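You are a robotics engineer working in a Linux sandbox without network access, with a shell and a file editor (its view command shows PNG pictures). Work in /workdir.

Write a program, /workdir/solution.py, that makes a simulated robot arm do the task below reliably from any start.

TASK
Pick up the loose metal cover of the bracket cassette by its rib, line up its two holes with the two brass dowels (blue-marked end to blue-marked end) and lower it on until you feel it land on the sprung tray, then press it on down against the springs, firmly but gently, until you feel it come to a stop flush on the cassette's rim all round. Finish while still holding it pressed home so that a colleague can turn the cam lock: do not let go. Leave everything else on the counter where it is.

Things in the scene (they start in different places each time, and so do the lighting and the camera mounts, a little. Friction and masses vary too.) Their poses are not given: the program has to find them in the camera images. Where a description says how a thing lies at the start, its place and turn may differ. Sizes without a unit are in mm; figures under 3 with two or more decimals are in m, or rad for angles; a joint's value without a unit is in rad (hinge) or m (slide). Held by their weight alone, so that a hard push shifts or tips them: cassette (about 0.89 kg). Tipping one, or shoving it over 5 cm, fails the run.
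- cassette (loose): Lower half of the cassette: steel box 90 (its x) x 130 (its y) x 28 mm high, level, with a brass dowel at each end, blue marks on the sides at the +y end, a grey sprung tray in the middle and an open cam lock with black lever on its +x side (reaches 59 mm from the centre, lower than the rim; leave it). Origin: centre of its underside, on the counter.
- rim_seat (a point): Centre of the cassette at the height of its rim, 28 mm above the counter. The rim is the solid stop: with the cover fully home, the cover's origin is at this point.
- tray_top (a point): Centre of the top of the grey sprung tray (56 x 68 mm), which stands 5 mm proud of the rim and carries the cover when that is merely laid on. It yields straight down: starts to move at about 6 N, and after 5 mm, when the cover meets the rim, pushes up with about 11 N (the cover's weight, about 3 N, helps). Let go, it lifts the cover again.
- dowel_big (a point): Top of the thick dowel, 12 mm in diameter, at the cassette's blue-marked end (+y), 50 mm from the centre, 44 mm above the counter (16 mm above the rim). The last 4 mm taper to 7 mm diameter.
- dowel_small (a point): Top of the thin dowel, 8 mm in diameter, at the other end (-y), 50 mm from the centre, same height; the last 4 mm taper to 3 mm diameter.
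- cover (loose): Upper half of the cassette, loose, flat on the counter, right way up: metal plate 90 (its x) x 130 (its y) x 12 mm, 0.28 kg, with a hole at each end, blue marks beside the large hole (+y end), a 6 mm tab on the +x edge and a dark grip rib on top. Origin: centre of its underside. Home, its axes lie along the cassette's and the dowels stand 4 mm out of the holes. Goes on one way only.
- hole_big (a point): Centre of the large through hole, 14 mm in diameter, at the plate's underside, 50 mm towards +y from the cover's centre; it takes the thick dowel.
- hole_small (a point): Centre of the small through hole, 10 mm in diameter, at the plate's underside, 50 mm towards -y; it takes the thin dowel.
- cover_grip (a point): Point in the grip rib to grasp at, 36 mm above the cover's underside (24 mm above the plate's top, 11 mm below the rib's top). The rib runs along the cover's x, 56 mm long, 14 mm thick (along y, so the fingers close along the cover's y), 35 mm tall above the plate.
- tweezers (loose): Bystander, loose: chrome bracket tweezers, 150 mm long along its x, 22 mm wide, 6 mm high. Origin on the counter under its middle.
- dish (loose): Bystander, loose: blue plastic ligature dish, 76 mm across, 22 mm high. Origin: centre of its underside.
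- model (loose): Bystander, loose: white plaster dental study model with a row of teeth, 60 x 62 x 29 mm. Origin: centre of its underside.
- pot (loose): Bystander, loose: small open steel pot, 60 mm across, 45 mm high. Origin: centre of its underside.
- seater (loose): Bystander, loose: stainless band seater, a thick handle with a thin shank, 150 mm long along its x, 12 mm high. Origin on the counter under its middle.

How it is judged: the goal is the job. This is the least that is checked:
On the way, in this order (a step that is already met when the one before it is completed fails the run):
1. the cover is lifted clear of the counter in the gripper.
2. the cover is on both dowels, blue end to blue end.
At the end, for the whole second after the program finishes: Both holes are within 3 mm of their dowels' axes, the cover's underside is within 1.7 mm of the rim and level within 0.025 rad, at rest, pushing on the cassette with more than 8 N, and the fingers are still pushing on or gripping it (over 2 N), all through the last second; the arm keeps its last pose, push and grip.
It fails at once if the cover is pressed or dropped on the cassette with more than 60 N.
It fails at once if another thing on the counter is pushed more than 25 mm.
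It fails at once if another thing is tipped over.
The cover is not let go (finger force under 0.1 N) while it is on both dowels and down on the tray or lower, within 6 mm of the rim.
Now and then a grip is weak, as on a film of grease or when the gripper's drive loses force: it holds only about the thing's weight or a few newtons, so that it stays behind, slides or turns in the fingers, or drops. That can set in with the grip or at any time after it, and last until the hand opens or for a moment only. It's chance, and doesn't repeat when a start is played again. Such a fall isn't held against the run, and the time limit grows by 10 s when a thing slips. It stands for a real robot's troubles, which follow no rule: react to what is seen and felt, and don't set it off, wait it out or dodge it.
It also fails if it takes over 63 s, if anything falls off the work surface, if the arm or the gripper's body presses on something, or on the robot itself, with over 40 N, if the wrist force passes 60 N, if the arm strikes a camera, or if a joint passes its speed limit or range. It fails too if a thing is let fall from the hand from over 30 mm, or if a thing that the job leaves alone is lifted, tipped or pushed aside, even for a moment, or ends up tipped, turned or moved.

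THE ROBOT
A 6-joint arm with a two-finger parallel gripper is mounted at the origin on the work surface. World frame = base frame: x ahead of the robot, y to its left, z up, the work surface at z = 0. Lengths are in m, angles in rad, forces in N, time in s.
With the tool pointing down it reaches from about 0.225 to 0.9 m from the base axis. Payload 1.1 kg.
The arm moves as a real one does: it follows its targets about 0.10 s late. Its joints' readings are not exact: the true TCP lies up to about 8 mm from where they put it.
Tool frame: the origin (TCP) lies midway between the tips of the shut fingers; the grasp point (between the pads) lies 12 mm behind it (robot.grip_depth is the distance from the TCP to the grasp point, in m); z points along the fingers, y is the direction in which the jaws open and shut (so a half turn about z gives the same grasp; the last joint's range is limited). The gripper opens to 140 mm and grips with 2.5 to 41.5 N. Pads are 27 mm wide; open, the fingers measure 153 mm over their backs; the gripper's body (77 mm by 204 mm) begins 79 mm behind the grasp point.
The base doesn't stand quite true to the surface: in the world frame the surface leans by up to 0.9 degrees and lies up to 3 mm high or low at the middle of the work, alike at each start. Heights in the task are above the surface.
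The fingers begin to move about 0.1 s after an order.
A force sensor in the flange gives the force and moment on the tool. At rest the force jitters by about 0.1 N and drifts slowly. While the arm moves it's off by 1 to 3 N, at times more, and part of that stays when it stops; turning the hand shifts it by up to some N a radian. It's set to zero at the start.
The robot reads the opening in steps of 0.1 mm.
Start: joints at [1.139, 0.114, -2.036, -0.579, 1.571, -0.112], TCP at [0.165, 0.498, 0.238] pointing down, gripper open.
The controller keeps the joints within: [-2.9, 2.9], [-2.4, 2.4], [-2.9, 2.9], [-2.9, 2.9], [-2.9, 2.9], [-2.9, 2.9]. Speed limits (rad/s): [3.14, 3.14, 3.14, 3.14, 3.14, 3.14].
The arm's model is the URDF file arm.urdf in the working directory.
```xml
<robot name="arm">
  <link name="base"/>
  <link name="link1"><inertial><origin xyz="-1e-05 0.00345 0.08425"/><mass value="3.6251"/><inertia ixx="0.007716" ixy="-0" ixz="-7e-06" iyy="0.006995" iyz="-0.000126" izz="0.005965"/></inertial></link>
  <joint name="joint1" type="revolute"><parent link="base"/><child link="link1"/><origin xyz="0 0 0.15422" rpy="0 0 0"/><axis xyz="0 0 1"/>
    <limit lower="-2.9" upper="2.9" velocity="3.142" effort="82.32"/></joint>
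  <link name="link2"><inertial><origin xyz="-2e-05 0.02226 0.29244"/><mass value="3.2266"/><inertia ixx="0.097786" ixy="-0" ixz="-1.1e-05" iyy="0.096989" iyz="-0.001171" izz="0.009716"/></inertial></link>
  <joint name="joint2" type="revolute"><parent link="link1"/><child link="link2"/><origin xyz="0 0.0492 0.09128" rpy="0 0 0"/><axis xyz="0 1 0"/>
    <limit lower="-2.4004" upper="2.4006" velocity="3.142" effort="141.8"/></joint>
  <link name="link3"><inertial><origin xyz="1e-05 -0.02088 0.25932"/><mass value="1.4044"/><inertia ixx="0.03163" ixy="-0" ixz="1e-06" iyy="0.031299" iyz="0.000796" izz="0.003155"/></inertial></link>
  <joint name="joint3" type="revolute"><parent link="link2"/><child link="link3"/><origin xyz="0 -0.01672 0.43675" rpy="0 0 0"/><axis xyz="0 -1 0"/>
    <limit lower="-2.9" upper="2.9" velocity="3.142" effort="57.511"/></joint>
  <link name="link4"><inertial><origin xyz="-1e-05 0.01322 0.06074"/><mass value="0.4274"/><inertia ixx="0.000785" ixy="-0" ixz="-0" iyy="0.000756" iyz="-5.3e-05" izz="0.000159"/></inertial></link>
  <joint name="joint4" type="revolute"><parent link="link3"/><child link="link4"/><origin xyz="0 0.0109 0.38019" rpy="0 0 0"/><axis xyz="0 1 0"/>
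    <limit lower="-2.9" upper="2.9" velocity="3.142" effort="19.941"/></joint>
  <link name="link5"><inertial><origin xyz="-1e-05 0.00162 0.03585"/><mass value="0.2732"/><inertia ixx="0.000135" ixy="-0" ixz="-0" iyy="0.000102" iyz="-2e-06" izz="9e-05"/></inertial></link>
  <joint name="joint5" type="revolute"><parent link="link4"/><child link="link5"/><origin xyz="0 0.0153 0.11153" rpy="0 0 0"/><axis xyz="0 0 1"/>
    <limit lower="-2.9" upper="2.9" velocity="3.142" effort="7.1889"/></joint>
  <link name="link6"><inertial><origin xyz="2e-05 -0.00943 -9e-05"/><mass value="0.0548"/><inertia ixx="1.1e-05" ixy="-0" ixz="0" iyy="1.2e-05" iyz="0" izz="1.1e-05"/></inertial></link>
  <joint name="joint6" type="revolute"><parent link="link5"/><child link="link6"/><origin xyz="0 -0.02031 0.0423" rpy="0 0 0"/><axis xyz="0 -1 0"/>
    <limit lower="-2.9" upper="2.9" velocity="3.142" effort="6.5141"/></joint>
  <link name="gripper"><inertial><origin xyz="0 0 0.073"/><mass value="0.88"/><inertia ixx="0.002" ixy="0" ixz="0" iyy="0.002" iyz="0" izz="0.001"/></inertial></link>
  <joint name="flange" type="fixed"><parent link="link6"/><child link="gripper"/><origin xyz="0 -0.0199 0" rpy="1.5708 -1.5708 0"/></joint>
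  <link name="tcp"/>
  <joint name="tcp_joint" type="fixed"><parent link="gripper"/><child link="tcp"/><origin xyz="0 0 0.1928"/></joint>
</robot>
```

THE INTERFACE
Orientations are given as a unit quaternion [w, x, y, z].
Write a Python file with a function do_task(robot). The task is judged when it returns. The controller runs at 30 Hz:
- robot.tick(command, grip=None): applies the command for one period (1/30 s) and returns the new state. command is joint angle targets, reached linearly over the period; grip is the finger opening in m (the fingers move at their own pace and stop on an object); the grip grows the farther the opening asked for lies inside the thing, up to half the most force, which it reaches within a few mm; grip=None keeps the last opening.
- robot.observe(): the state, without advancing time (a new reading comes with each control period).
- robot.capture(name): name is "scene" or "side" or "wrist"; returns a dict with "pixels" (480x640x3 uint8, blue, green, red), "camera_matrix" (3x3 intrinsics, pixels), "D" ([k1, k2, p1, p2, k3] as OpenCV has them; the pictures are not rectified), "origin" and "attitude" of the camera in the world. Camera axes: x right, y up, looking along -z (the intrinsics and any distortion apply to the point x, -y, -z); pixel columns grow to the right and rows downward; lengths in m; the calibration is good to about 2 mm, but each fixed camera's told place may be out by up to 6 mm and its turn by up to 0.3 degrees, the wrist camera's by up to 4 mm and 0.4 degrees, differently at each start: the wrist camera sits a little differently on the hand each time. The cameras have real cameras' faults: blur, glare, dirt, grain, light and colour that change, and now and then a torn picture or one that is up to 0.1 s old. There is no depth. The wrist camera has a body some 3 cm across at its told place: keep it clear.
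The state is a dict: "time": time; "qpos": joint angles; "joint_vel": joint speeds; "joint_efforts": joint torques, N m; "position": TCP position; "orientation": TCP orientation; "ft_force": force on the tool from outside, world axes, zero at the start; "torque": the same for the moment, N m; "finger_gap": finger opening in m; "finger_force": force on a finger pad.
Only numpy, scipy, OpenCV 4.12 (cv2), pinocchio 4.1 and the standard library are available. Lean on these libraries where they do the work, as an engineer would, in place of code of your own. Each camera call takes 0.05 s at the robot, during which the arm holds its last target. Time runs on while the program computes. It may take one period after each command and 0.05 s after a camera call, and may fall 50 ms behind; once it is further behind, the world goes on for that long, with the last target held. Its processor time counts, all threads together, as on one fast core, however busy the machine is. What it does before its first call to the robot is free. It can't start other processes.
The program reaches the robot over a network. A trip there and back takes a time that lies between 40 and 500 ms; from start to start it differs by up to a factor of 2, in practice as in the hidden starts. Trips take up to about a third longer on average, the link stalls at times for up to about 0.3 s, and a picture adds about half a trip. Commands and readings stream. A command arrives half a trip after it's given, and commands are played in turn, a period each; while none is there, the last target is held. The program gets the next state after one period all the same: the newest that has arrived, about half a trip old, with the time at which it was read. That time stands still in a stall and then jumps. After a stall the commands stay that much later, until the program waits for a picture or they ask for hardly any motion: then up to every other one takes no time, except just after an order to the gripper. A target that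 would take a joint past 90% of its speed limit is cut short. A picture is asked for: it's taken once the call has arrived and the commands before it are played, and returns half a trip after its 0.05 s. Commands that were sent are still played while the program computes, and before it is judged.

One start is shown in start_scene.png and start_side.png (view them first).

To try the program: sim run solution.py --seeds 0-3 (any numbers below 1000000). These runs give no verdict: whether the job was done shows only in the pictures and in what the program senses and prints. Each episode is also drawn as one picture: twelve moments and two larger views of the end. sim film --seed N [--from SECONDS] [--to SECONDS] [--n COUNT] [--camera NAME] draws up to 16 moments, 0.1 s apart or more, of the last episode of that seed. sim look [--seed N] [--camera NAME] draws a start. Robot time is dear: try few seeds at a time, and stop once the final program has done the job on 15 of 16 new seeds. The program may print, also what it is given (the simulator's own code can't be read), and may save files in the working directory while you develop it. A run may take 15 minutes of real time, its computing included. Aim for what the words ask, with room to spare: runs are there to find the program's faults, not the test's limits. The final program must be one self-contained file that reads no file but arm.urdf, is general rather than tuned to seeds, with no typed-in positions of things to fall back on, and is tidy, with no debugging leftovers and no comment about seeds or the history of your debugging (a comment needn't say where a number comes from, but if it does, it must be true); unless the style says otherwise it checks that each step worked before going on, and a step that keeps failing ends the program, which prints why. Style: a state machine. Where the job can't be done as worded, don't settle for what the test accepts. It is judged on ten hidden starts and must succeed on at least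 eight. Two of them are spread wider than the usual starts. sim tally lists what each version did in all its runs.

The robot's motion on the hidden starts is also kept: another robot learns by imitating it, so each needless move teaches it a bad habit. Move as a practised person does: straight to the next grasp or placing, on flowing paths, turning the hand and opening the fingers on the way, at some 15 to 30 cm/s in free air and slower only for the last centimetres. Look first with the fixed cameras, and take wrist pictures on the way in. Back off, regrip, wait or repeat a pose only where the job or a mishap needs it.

View /workdir/start_scene.png

View /workdir/start_side.png

```bash
cd /workdir; ls -la; sim --help; cat arm.urdf | head -50; nproc; python -V
```

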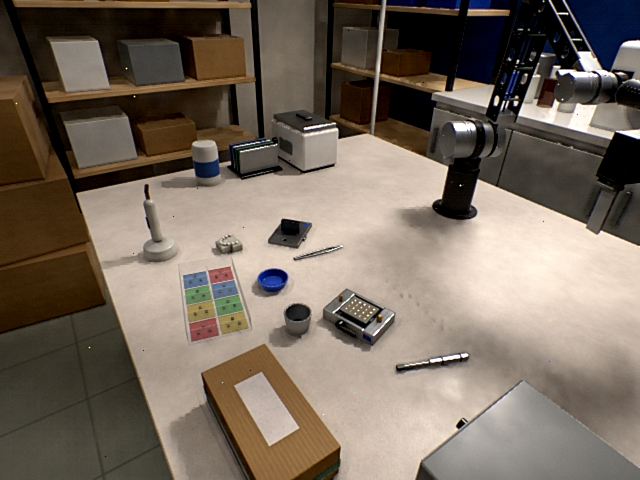

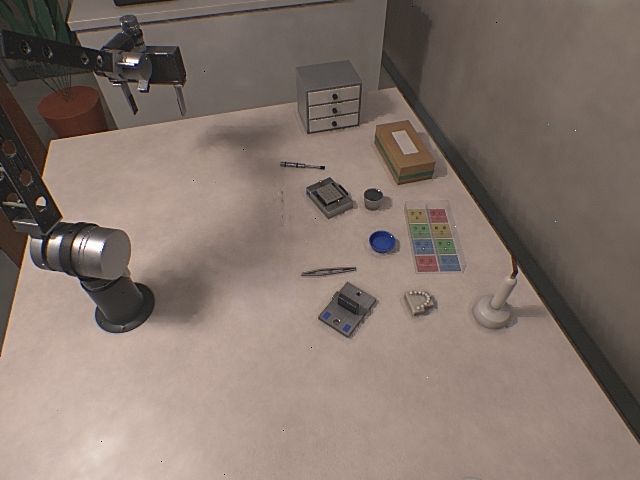

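```text
total 828
drwxr-xr-x  3 agent agent   4096 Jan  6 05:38 .
drwxr-xr-x 23 root  root    4096 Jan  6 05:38 ..
-rw-r--r--  1 agent agent   3032 Jan  1  1970 arm.urdf
drwxr-xr-x  2 agent agent   4096 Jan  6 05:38 pics
-rw-r--r--  1 agent agent 423710 Jan  1  1970 start_scene.png
-rw-r--r--  1 agent agent 401501 Jan  1  1970 start_side.png
usage: sim [-h] {run,look,film,tally} ...

positional arguments:
  {run,look,film,tally}

options:
  -h, --help            show this help message and exit
<robot name="arm">
  <link name="base"/>
  <link name="link1"><inertial><origin xyz="-1e-05 0.00345 0.08425"/><mass value="3.6251"/><inertia ixx="0.007716" ixy="-0" ixz="-7e-06" iyy="0.006995" iyz="-0.000126" izz="0.005965"/></inertial></link>
  <joint name="joint1" type="revolute"><parent link="base"/><child link="link1"/><origin xyz="0 0 0.15422" rpy="0 0 0"/><axis xyz="0 0 1"/>
    <limit lower="-2.9" upper="2.9" velocity="3.142" effort="82.32"/></joint>
  <link name="link2"><inertial><origin xyz="-2e-05 0.02226 0.29244"/><mass value="3.2266"/><inertia ixx="0.097786" ixy="-0" ixz="-1.1e-05" iyy="0.096989" iyz="-0.001171" izz="0.009716"/></inertial></link>
  <joint name="joint2" type="revolute"><parent link="link1"/><child link="link2"/><origin xyz="0 0.0492 0.09128" rpy="0 0 0"/><axis xyz="0 1 0"/>
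    <limit lower="-2.4004" upper="2.4006" velocity="3.142" effort="141.8"/></joint>
  <link name="link3"><inertial><origin xyz="1e-05 -0.02088 0.25932"/><mass value="1.4044"/><inertia ixx="0.03163" ixy="-0" ixz="1e-06" iyy="0.031299" iyz="0.000796" izz="0.003155"/></inertial></link>
  <joint name="joint3" type="revolute"><parent link="link2"/><child link="link3"/><origin xyz="0 -0.01672 0.43675" rpy="0 0 0"/><axis xyz="0 -1 0"/>
    <limit lower="-2.9" upper="2.9" velocity="3.142" effort="57.511"/></joint>
  <link name="link4"><inertial><origin xyz="-1e-05 0.01322 0.06074"/><mass value="0.4274"/><inertia ixx="0.000785" ixy="-0" ixz="-0" iyy="0.000756" iyz="-5.3e-05" izz="0.000159"/></inertial></link>
  <joint name="joint4" type="revolute"><parent link="link3"/><child link="link4"/><origin xyz="0 0.0109 0.38019" rpy="0 0 0"/><axis xyz="0 1 0"/>
    <limit lower="-2.9" upper="2.9" velocity="3.142" effort="19.941"/></joint>
  <link name="link5"><inertial><origin xyz="-1e-05 0.00162 0.03585"/><mass value="0.2732"/><inertia ixx="0.000135" ixy="-0" ixz="-0" iyy="0.000102" iyz="-2e-06" izz="9e-05"/></inertial></link>
  <joint name="joint5" type="revolute"><parent link="link4"/><child link="link5"/><origin xyz="0 0.0153 0.11153" rpy="0 0 0"/><axis xyz="0 0 1"/>
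    <limit lower="-2.9" upper="2.9" velocity="3.142" effort="7.1889"/></joint>
  <link name="link6"><inertial><origin xyz="2e-05 -0.00943 -9e-05"/><mass value="0.0548"/><inertia ixx="1.1e-05" ixy="-0" ixz="0" iyy="1.2e-05" iyz="0" izz="1.1e-05"/></inertial></link>
  <joint name="joint6" type="revolute"><parent link="link5"/><child link="link6"/><origin xyz="0 -0.02031 0.0423" rpy="0 0 0"/><axis xyz="0 -1 0"/>
    <limit lower="-2.9" upper="2.9" velocity="3.142" effort="6.5141"/></joint>
  <link name="gripper"><inertial><origin xyz="0 0 0.073"/><mass value="0.88"/><inertia ixx="0.002" ixy="0" ixz="0" iyy="0.002" iyz="0" izz="0.001"/></inertial></link>
  <joint name="flange" type="fixed"><parent link="link6"/><child link="gripper"/><origin xyz="0 -0.0199 0" rpy="1.5708 -1.5708 0"/></joint>
  <link name="tcp"/>
  <joint name="tcp_joint" type="fixed"><parent link="gripper"/><child link="tcp"/><origin xyz="0 0 0.1928"/></joint>
</robot>4
Python 3.13.15
```

```bash
cd /workdir; sim run --help; sim look --help; sim film --help; sim tally --help; ls pics; for s in 1 2 3; do sim look --seed $s; done; ls pics
```

```text
usage: sim run [-h] [--seeds SEEDS] [--film] program

positional arguments:
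  program

options:
  -h, --help     show this help message and exit
  --seeds SEEDS
  --film
usage: sim look [-h] [--seed SEED] [--camera CAMERA]

options:
  -h, --help       show this help message and exit
  --seed SEED
  --camera CAMERA
usage: sim film [-h] [--seed SEED] [--from START] [--to STOP] [--n N]
                [--camera CAMERA]

options:
  -h, --help       show this help message and exit
  --seed SEED
  --from START
  --to STOP
  --n N
  --camera CAMERA
usage: sim tally [-h] [program]

positional arguments:
  program

options:
  -h, --help  show this help message and exit
picture: /workdir/pics/look_1.png
picture: /workdir/pics/look_2.png
picture: /workdir/pics/look_3.png
look_1.png
look_2.png
look_3.png
```

View /workdir/pics/look_1.png

View /workdir/pics/look_2.png

View /workdir/pics/look_3.png

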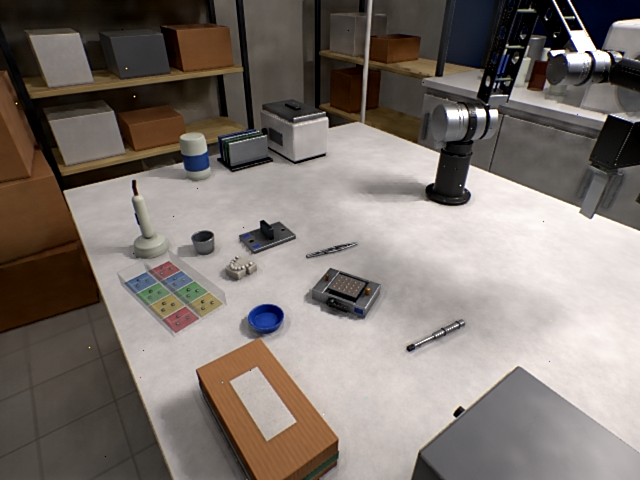

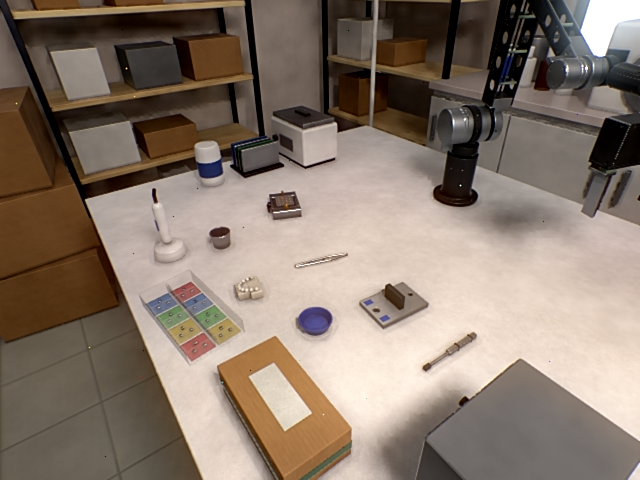

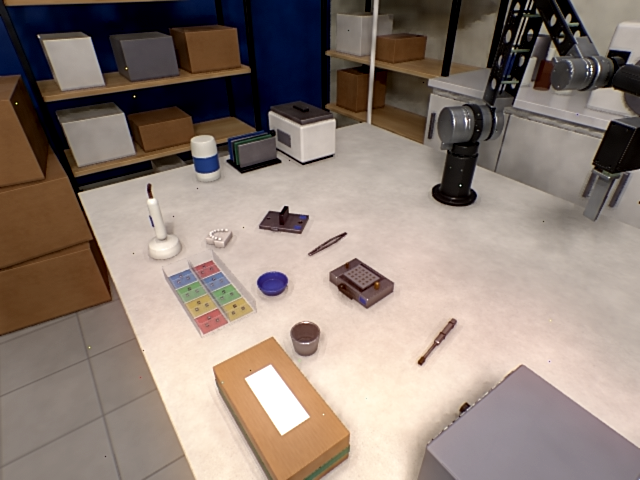

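```bash
cd /workdir; mkdir -p data dev; cat > dev/probe0.py <<'E'
import pickle, time, numpy as np, os
def do_task(robot):
    s=robot.observe(); print(s)
    out={'s':s}
    for n in ('scene','side','wrist'):
        out[n]=robot.capture(n); print(n, robot.observe()['time'], {k:v for k,v in out[n].items() if k!='pixels'})
    print([a for a in dir(robot) if not a.startswith('_')], robot.grip_depth)
    k=len([f for f in os.listdir('data') if f.startswith('p0_')])
    pickle.dump(out,open('data/p0_%d.pkl'%time.time_ns(),'wb'))
E
time sim run dev/probe0.py --seeds 0-1; ls data
```

```text
seed 0: ran (1.91 s)
  peaks (forces smoothed over 0.04 s; joint_speed as a share of its limit): {'wrist_N': 0.02, 'joint_speed': 0.0}
  printed:
    {'time': 0.0, 'qpos': array([ 1.13899372,  0.11381612, -2.03696147, -0.57776464,  1.57079846,
           -0.11200306]), 'joint_vel': array([ 0.00113886, -0.00075482, -0.00181213, -0.00056483, -0.00172286,
           -0.00032495]), 'joint_efforts': array([ 8.73744863e-02, -1.49718941e+01,  1.00752120e+01, -2.12336362e+00,
            1.36055773e-03,  1.78696227e-03]), 'position': array([0.16472087, 0.49767696, 0.23772653]), 'orientation': array([ 5.43499334e-04,  8.10670913e-01,  5.85501018e-01, -9.65900603e-04]), 'ft_force': array([0., 0., 0.]), 'torque': array([-5.59533632e-05, -7.87281696e-04,  4.76234885e-04]), 'finger_force': 0.0, 'finger_gap': 0.139644}
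    scene 0.15 {'camera_matrix': array([[390.05,   0.  , 321.43],
           [  0.  , 389.66, 240.47],
           [  0.  ,   0.  ,   1.  ]]), 'D': array([-5.334e-02,  6.130e-02,  9.000e-05,  2.300e-04, -2.032e-02]), 'origin': array([1.02585157, 0.70608707, 0.65289666]), 'attitude': array([0.26396308, 0.13941671, 0.43280326, 0.85062789])}
    side 0.3667 {'camera_matrix': array([[432.11333333,   0.        , 324.15333333],
           [  0.        , 431.56666667, 239.78666667],
           [  0.        ,   0.        ,   1.        ]]), 'D': array([-0.0562 ,  0.06441,  0.0006 ,  0.00081, -0.02084]), 'origin': array([ 0.35457843, -0.70188135,  0.91970846]), 'attitude': array([ 0.92956856,  0.34276595, -0.05131801, -0.12561949])}
    wrist 0.5667 {'camera_matrix': array([[307.06666667,   0.        , 319.5       ],
           [  0.        , 323.46666667, 239.5       ],
           [  0.        ,   0.        ,   1.        ]]), 'D': array([0.0112, 0.0008, 0.    , 0.    , 0.    ]), 'origin': array([0.17931221, 0.57772886, 0.40952331]), 'attitude': array([ 0.97735961, -0.13950462,  0.02205367, -0.15754456])}
    ['PlanningError', 'capture', 'grip_depth', 'observe', 'tick'] 0.0115
seed 1: ran (2.0 s)
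  peaks (forces smoothed over 0.04 s; joint_speed as a share of its limit): {'wrist_N': 0.02, 'joint_speed': 0.0}
  printed:
    {'time': 0.0, 'qpos': array([ 1.13899509,  0.11381737, -2.03696338, -0.577766  ,  1.57079885,
           -0.11199944]), 'joint_vel': array([-0.00050911,  0.00040689, -0.00146064,  0.00032782,  0.00286293,
            0.00175442]), 'joint_efforts': array([ 8.82697435e-02, -1.49773077e+01,  1.00772553e+01, -2.12275052e+00,
            5.92258909e-03,  3.98009753e-03]), 'position': array([0.16471988, 0.49767674, 0.23772518]), 'orientation': array([ 5.43776141e-04,  8.10671573e-01,  5.85500103e-01, -9.66780054e-04]), 'ft_force': array([0., 0., 0.]), 'torque': array([0.00912504, 0.00608301, 0.00343842]), 'finger_force': 0.0, 'finger_gap': 0.139644}
    scene 0.1667 {'camera_matrix': array([[390.05,   0.  , 321.43],
           [  0.  , 389.66, 240.47],
           [  0.  ,   0.  ,   1.  ]]), 'D': array([-5.334e-02,  6.130e-02,  9.000e-05,  2.300e-04, -2.032e-02]), 'origin': array([1.02897796, 0.68517144, 0.61427384]), 'attitude': array([0.27334383, 0.14539489, 0.43675037, 0.84462571])}
    side 0.4083 {'camera_matrix': array([[432.11333333,   0.        , 324.15333333],
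           [  0.        , 431.56666667, 239.78666667],
           [  0.        ,   0.        ,   1.        ]]), 'D': array([-0.0562 ,  0.06441,  0.0006 ,  0.00081, -0.02084]), 'origin': array([ 0.35401965, -0.68774016,  0.9343067 ]), 'attitude': array([ 0.92907733,  0.33860732, -0.04446004, -0.14206935])}
    wrist 0.6417 {'camera_matrix': array([[307.06666667,   0.        , 319.5       ],
           [  0.        , 323.46666667, 239.5       ],
           [  0.        ,   0.        ,   1.        ]]), 'D': array([0.0112, 0.0008, 0.    , 0.    , 0.    ]), 'origin': array([0.17930895, 0.57773017, 0.40951997]), 'attitude': array([ 0.97735963, -0.13950445,  0.02205375, -0.15754458])}
    ['PlanningError', 'capture', 'grip_depth', 'observe', 'tick'] 0.0115
2 run
p0_1799213933344768748.pkl
p0_1799213934095817915.pkl

real	0m4.005s
user	0m0.021s
sys	0m0.012s
```

```bash
cd /workdir; sed -i 's/; print(s)//; s/; print(n,.*$//; /print(\[a/d' dev/probe0.py; sim run dev/probe0.py --seeds 2-19 | grep -c ran; i=0; for f in $(ls data/p0_*); do mv $f data/s$i.pkl; i=$((i+1)); done
cat > dev/v.py <<'E'
import pickle,cv2,numpy as np
from scipy.spatial.transform import Rotation as Ro
def R(q): return Ro.from_quat(q,scalar_first=True).as_matrix()
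d=pickle.load(open('data/s0.pkl','rb'))
Rt=R(d['s']['orientation']);Rc=R(d['wrist']['attitude'])
print(Rt.T@(d['wrist']['origin']-d['s']['position']));print(Rt.T@Rc);print(Rt)
cv2.imwrite('pics/w.png',d['wrist']['pixels'])
def ortho(c,z=0.012,res=0.002):
    xs=np.arange(0.15,0.95,res);ys=np.arange(-0.45,0.45,res)
    X,Y=np.meshgrid(xs,ys[::-1]);P=np.stack([X,Y,X*0+z],-1).reshape(-1,3)
    p=(P-c['origin'])@R(c['attitude'])*[1,-1,-1]
    uv=cv2.projectPoints(p,np.zeros(3),np.zeros(3),c['camera_matrix'],c['D'])[0].reshape(*X.shape,2).astype('f4')
    return cv2.remap(c['pixels'],uv[...,0],uv[...,1],cv2.INTER_CUBIC)
for n in('side','scene'):
  ims=[ortho(pickle.load(open(f'data/s{i}.pkl','rb'))[n]) for i in range(20)]
  cv2.imwrite(f'pics/o_{n}.png',np.vstack([np.hstack(ims[i*5:i*5+5]) for i in range(4)]))
E
python dev/v.py
```

View /workdir/pics/o_side.png

View /workdir/pics/o_scene.png

View /workdir/pics/w.png

```text
18
[ 0.08020216 -0.01136075 -0.17196915]
[[ 2.81924019e-04  9.60718718e-01  2.77523810e-01]
 [ 9.99999357e-01  3.40194212e-05 -1.13362141e-03]
 [-1.09853251e-03  2.77523951e-01 -9.60718091e-01]]
[[ 3.14377389e-01  9.49297630e-01 -9.30720240e-04]
 [ 9.49295527e-01 -3.14378667e-01 -2.01374736e-03]
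 [-2.20424419e-03 -2.50451923e-04 -9.99997539e-01]]
```

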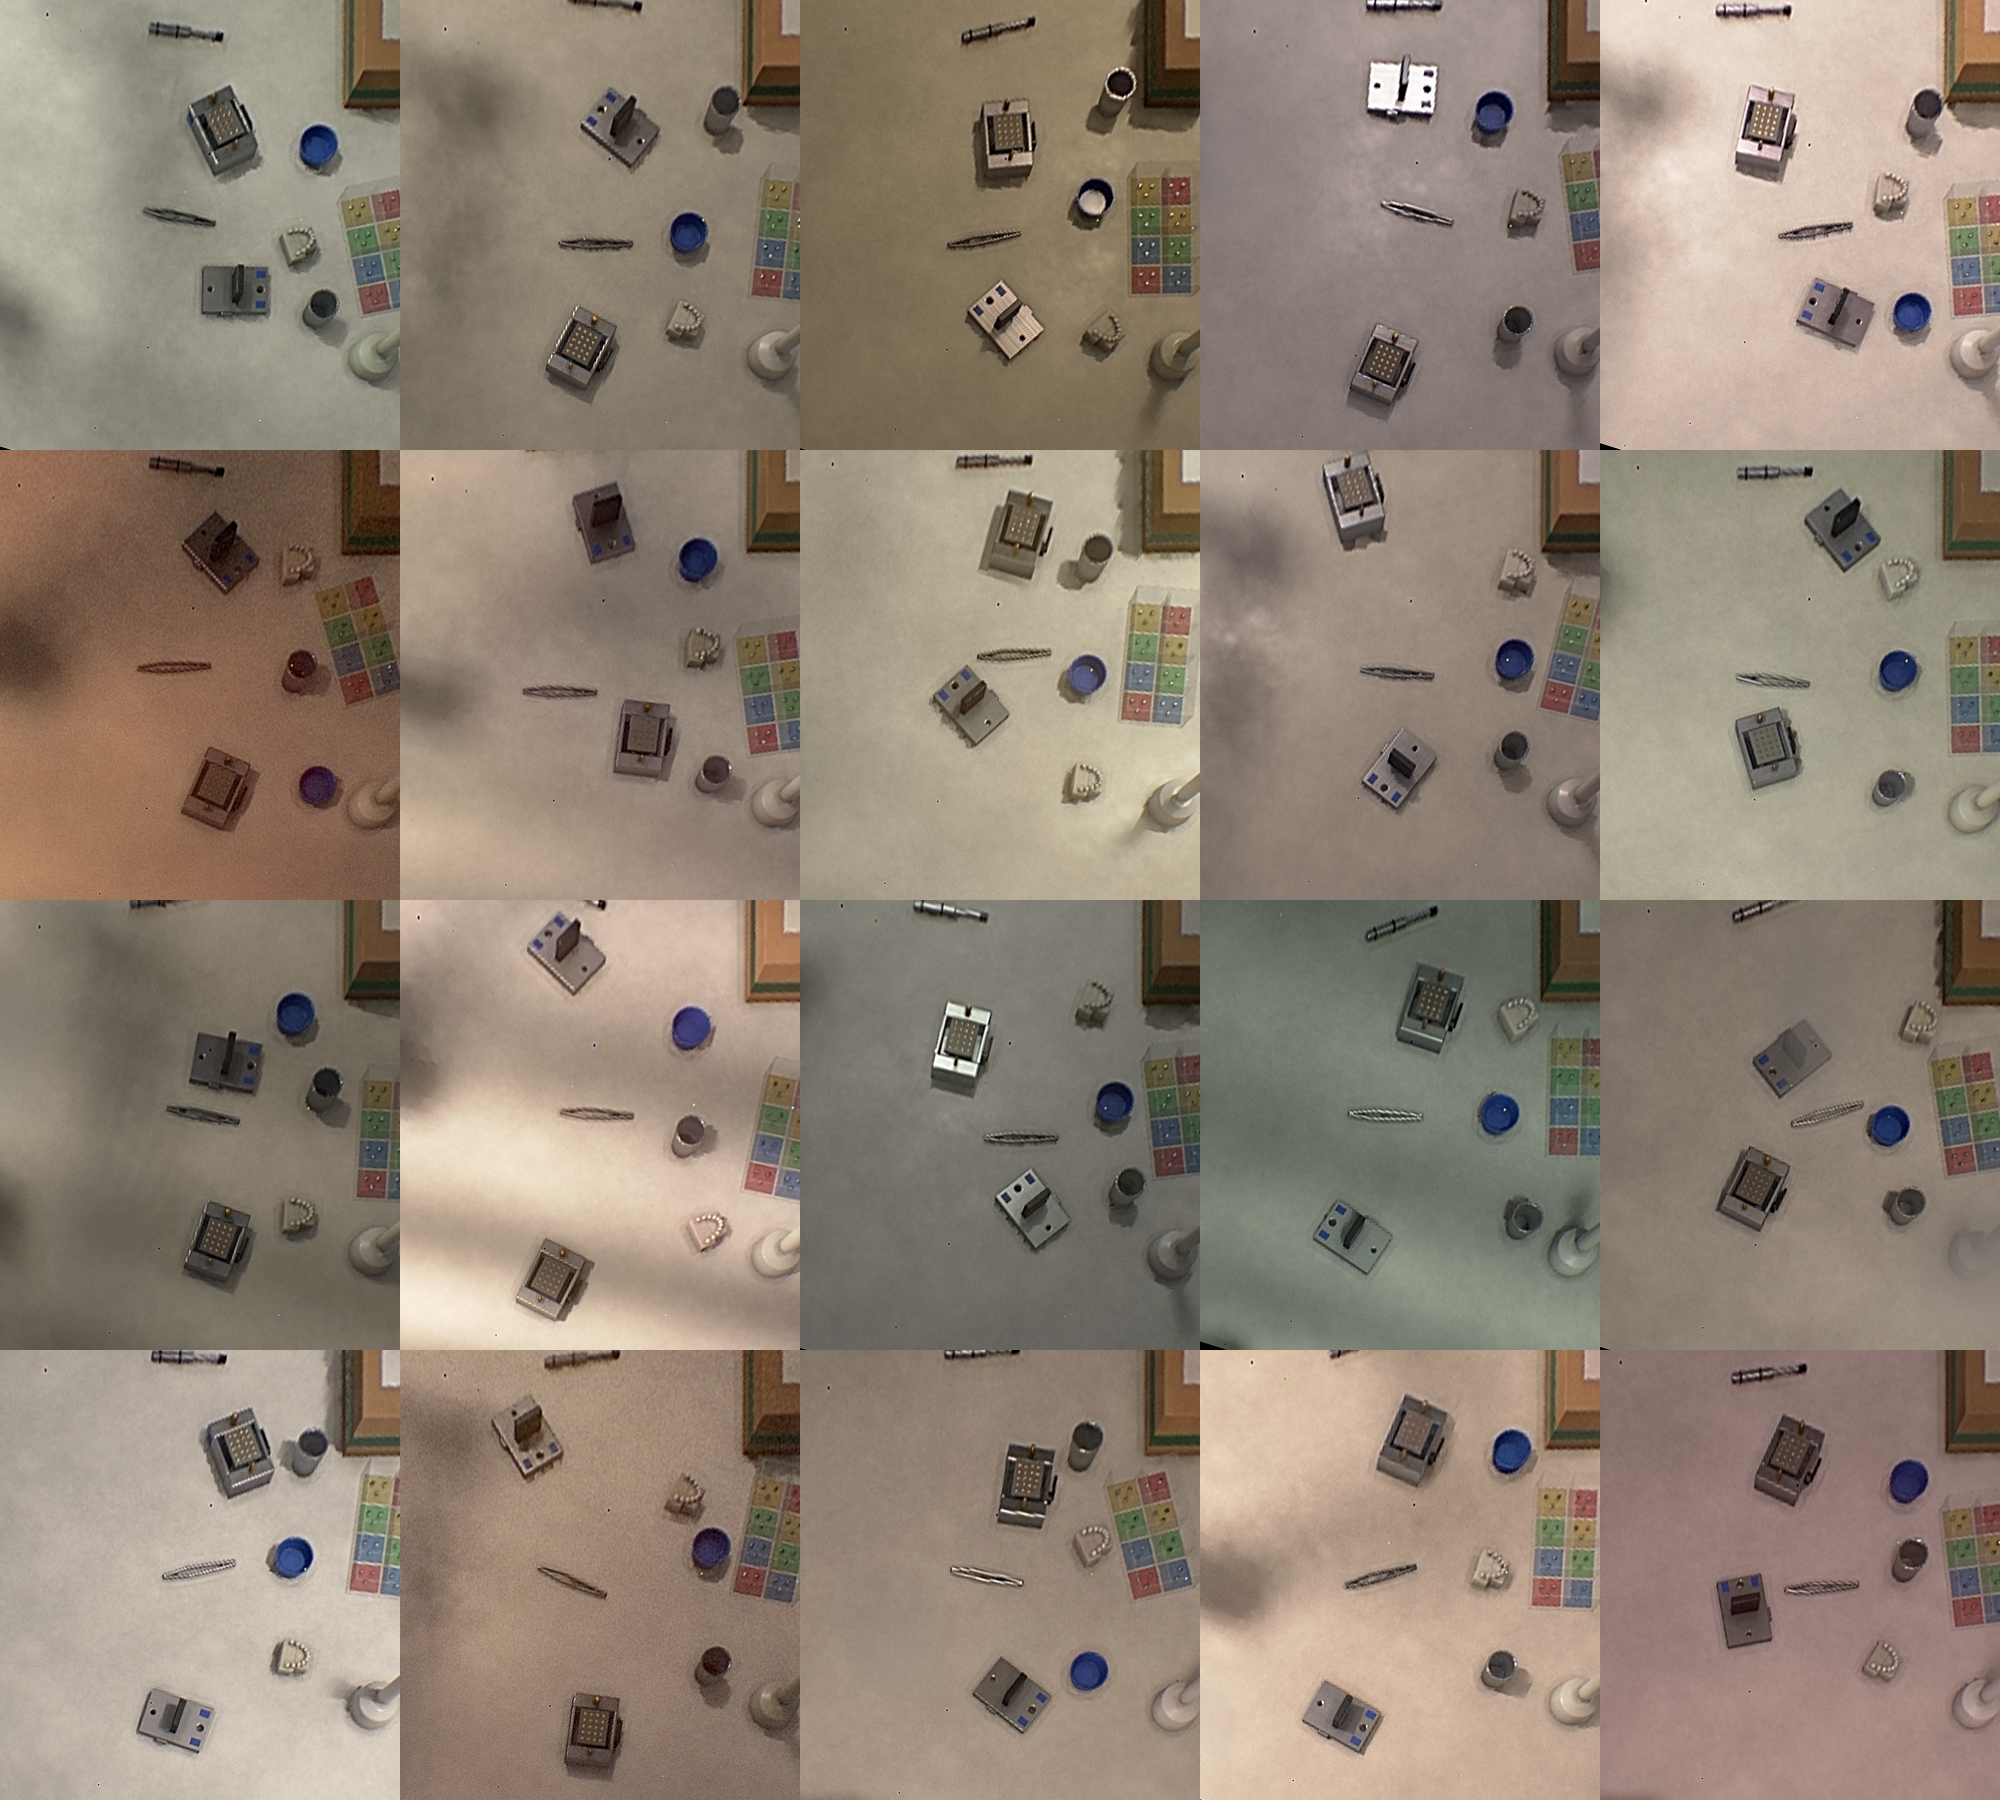

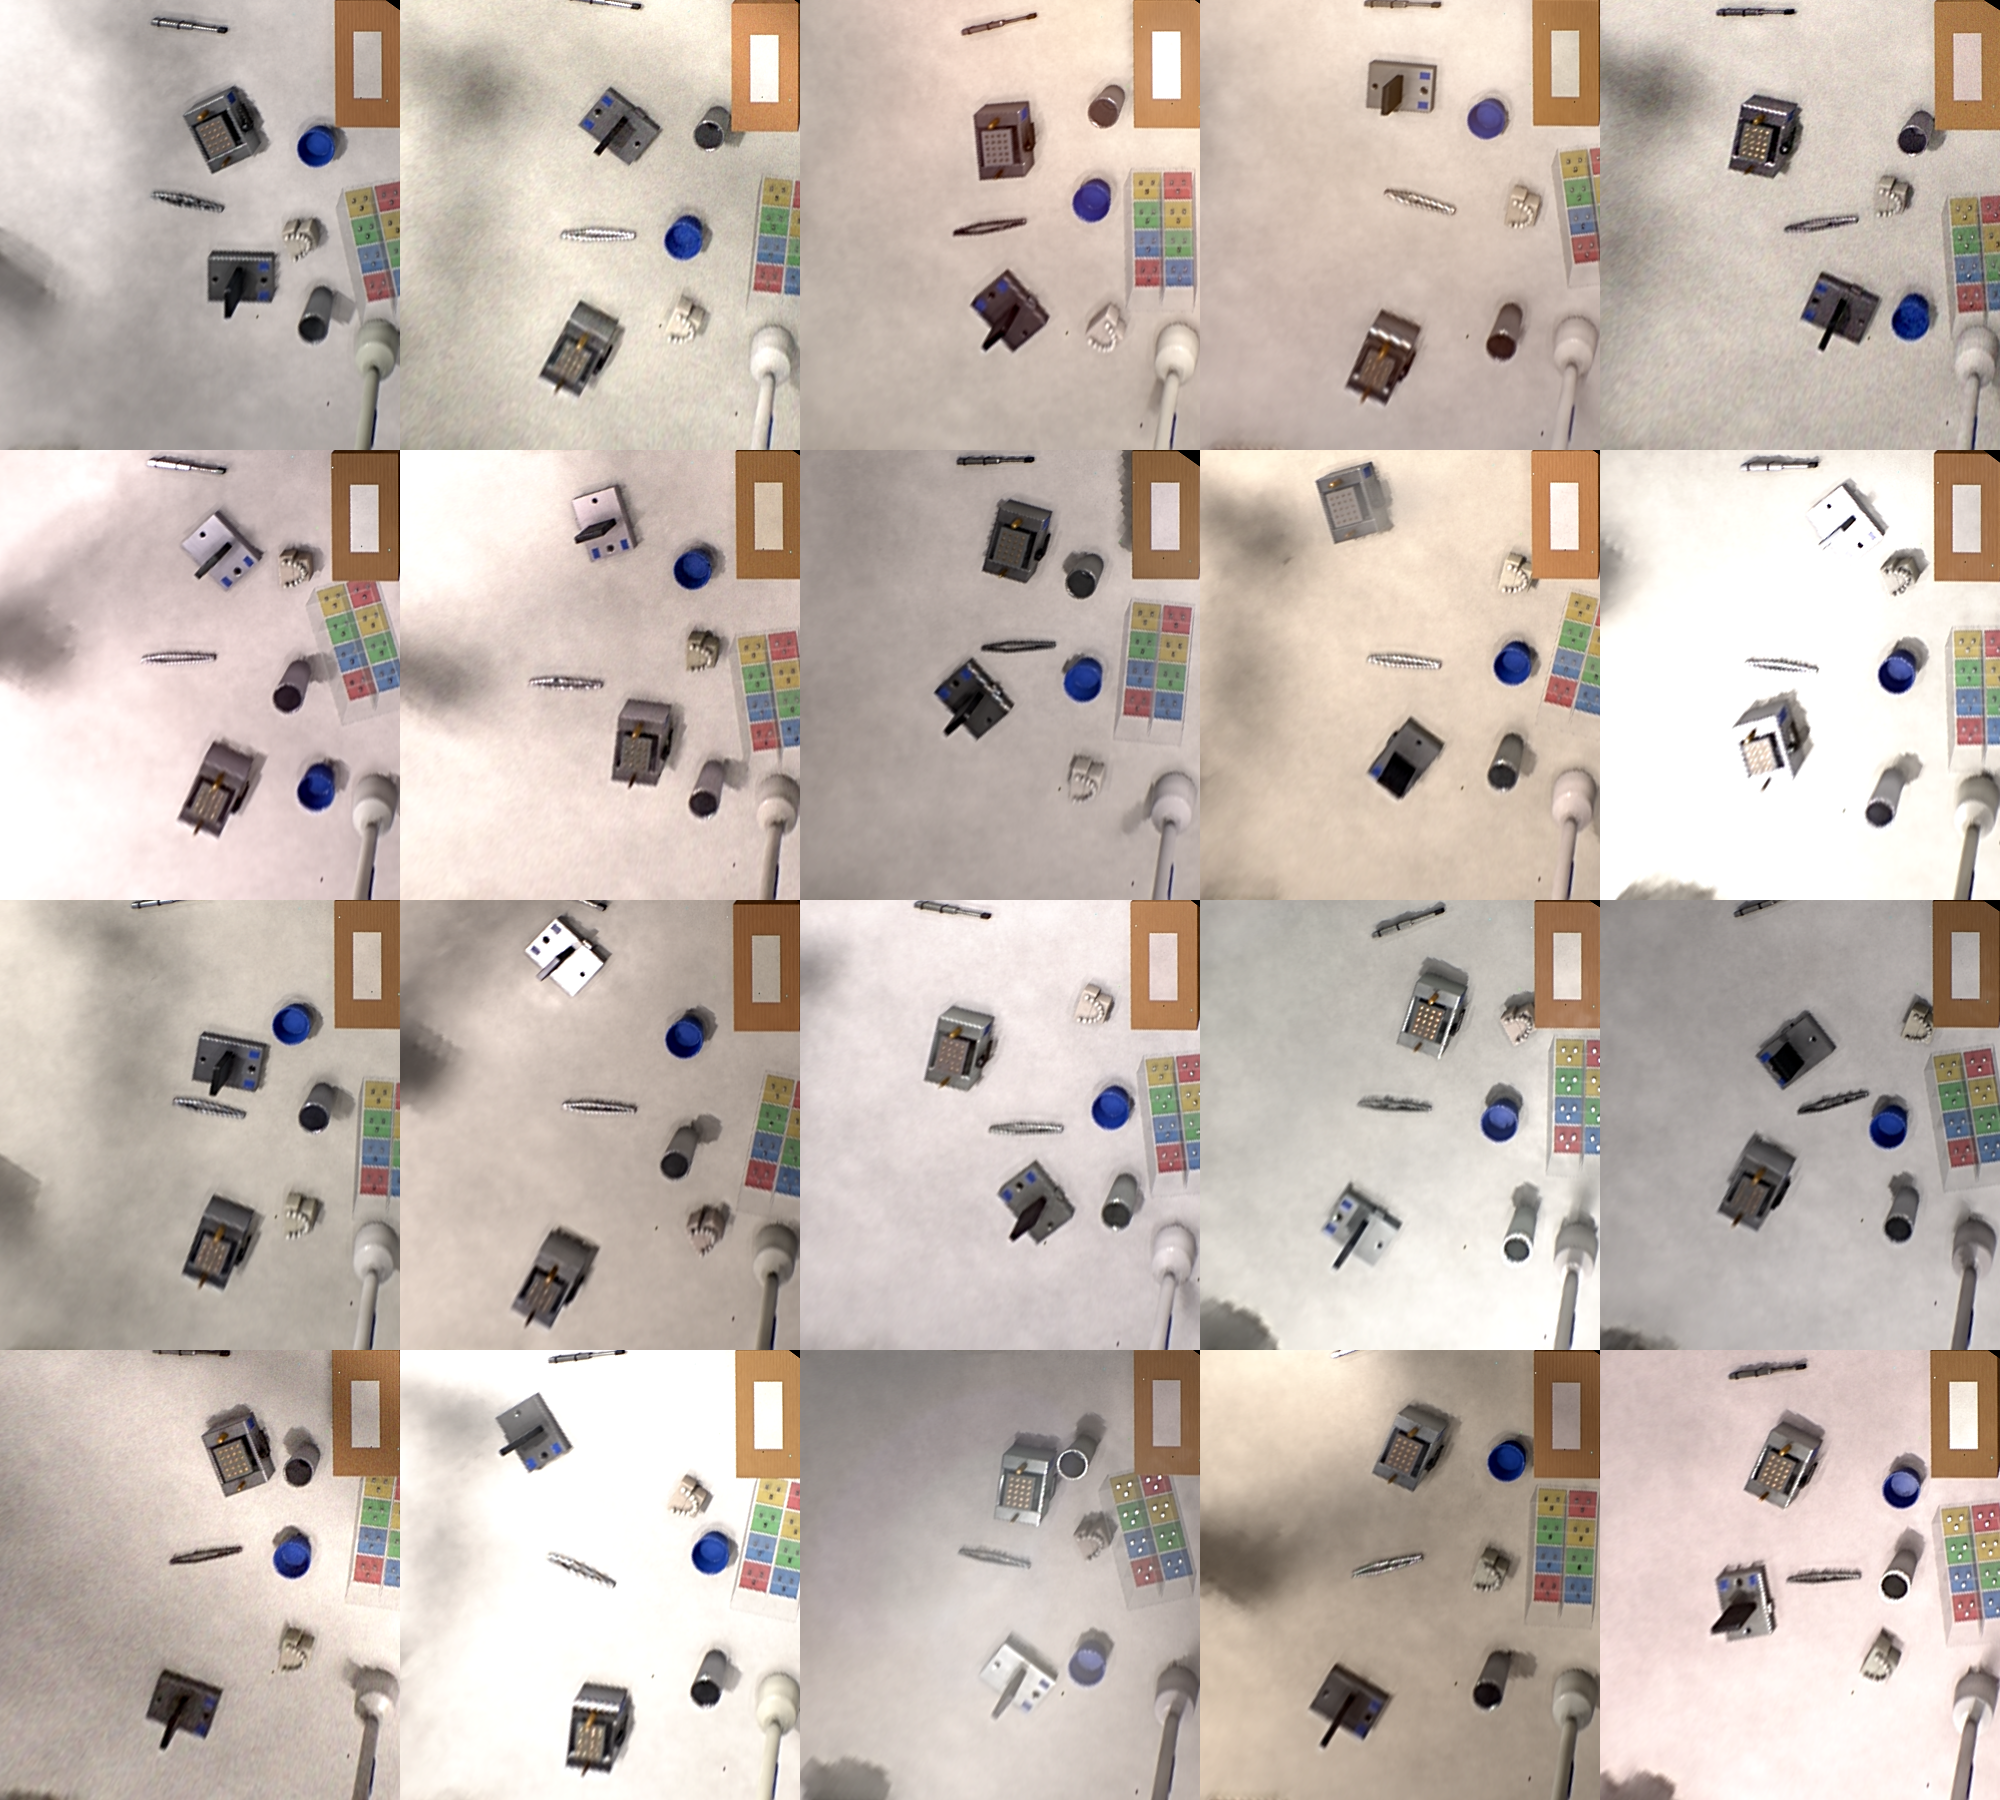

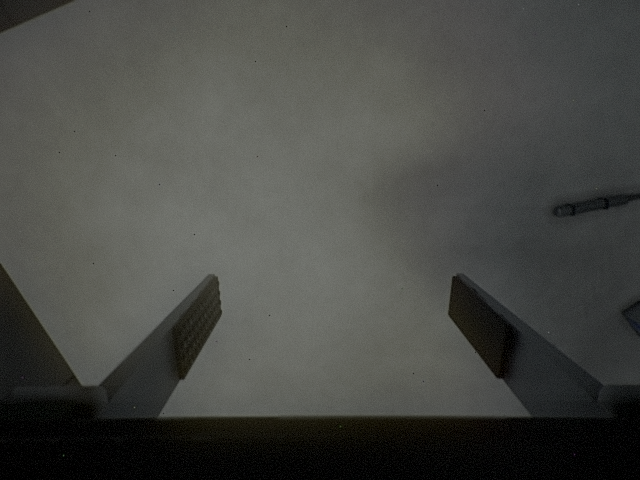

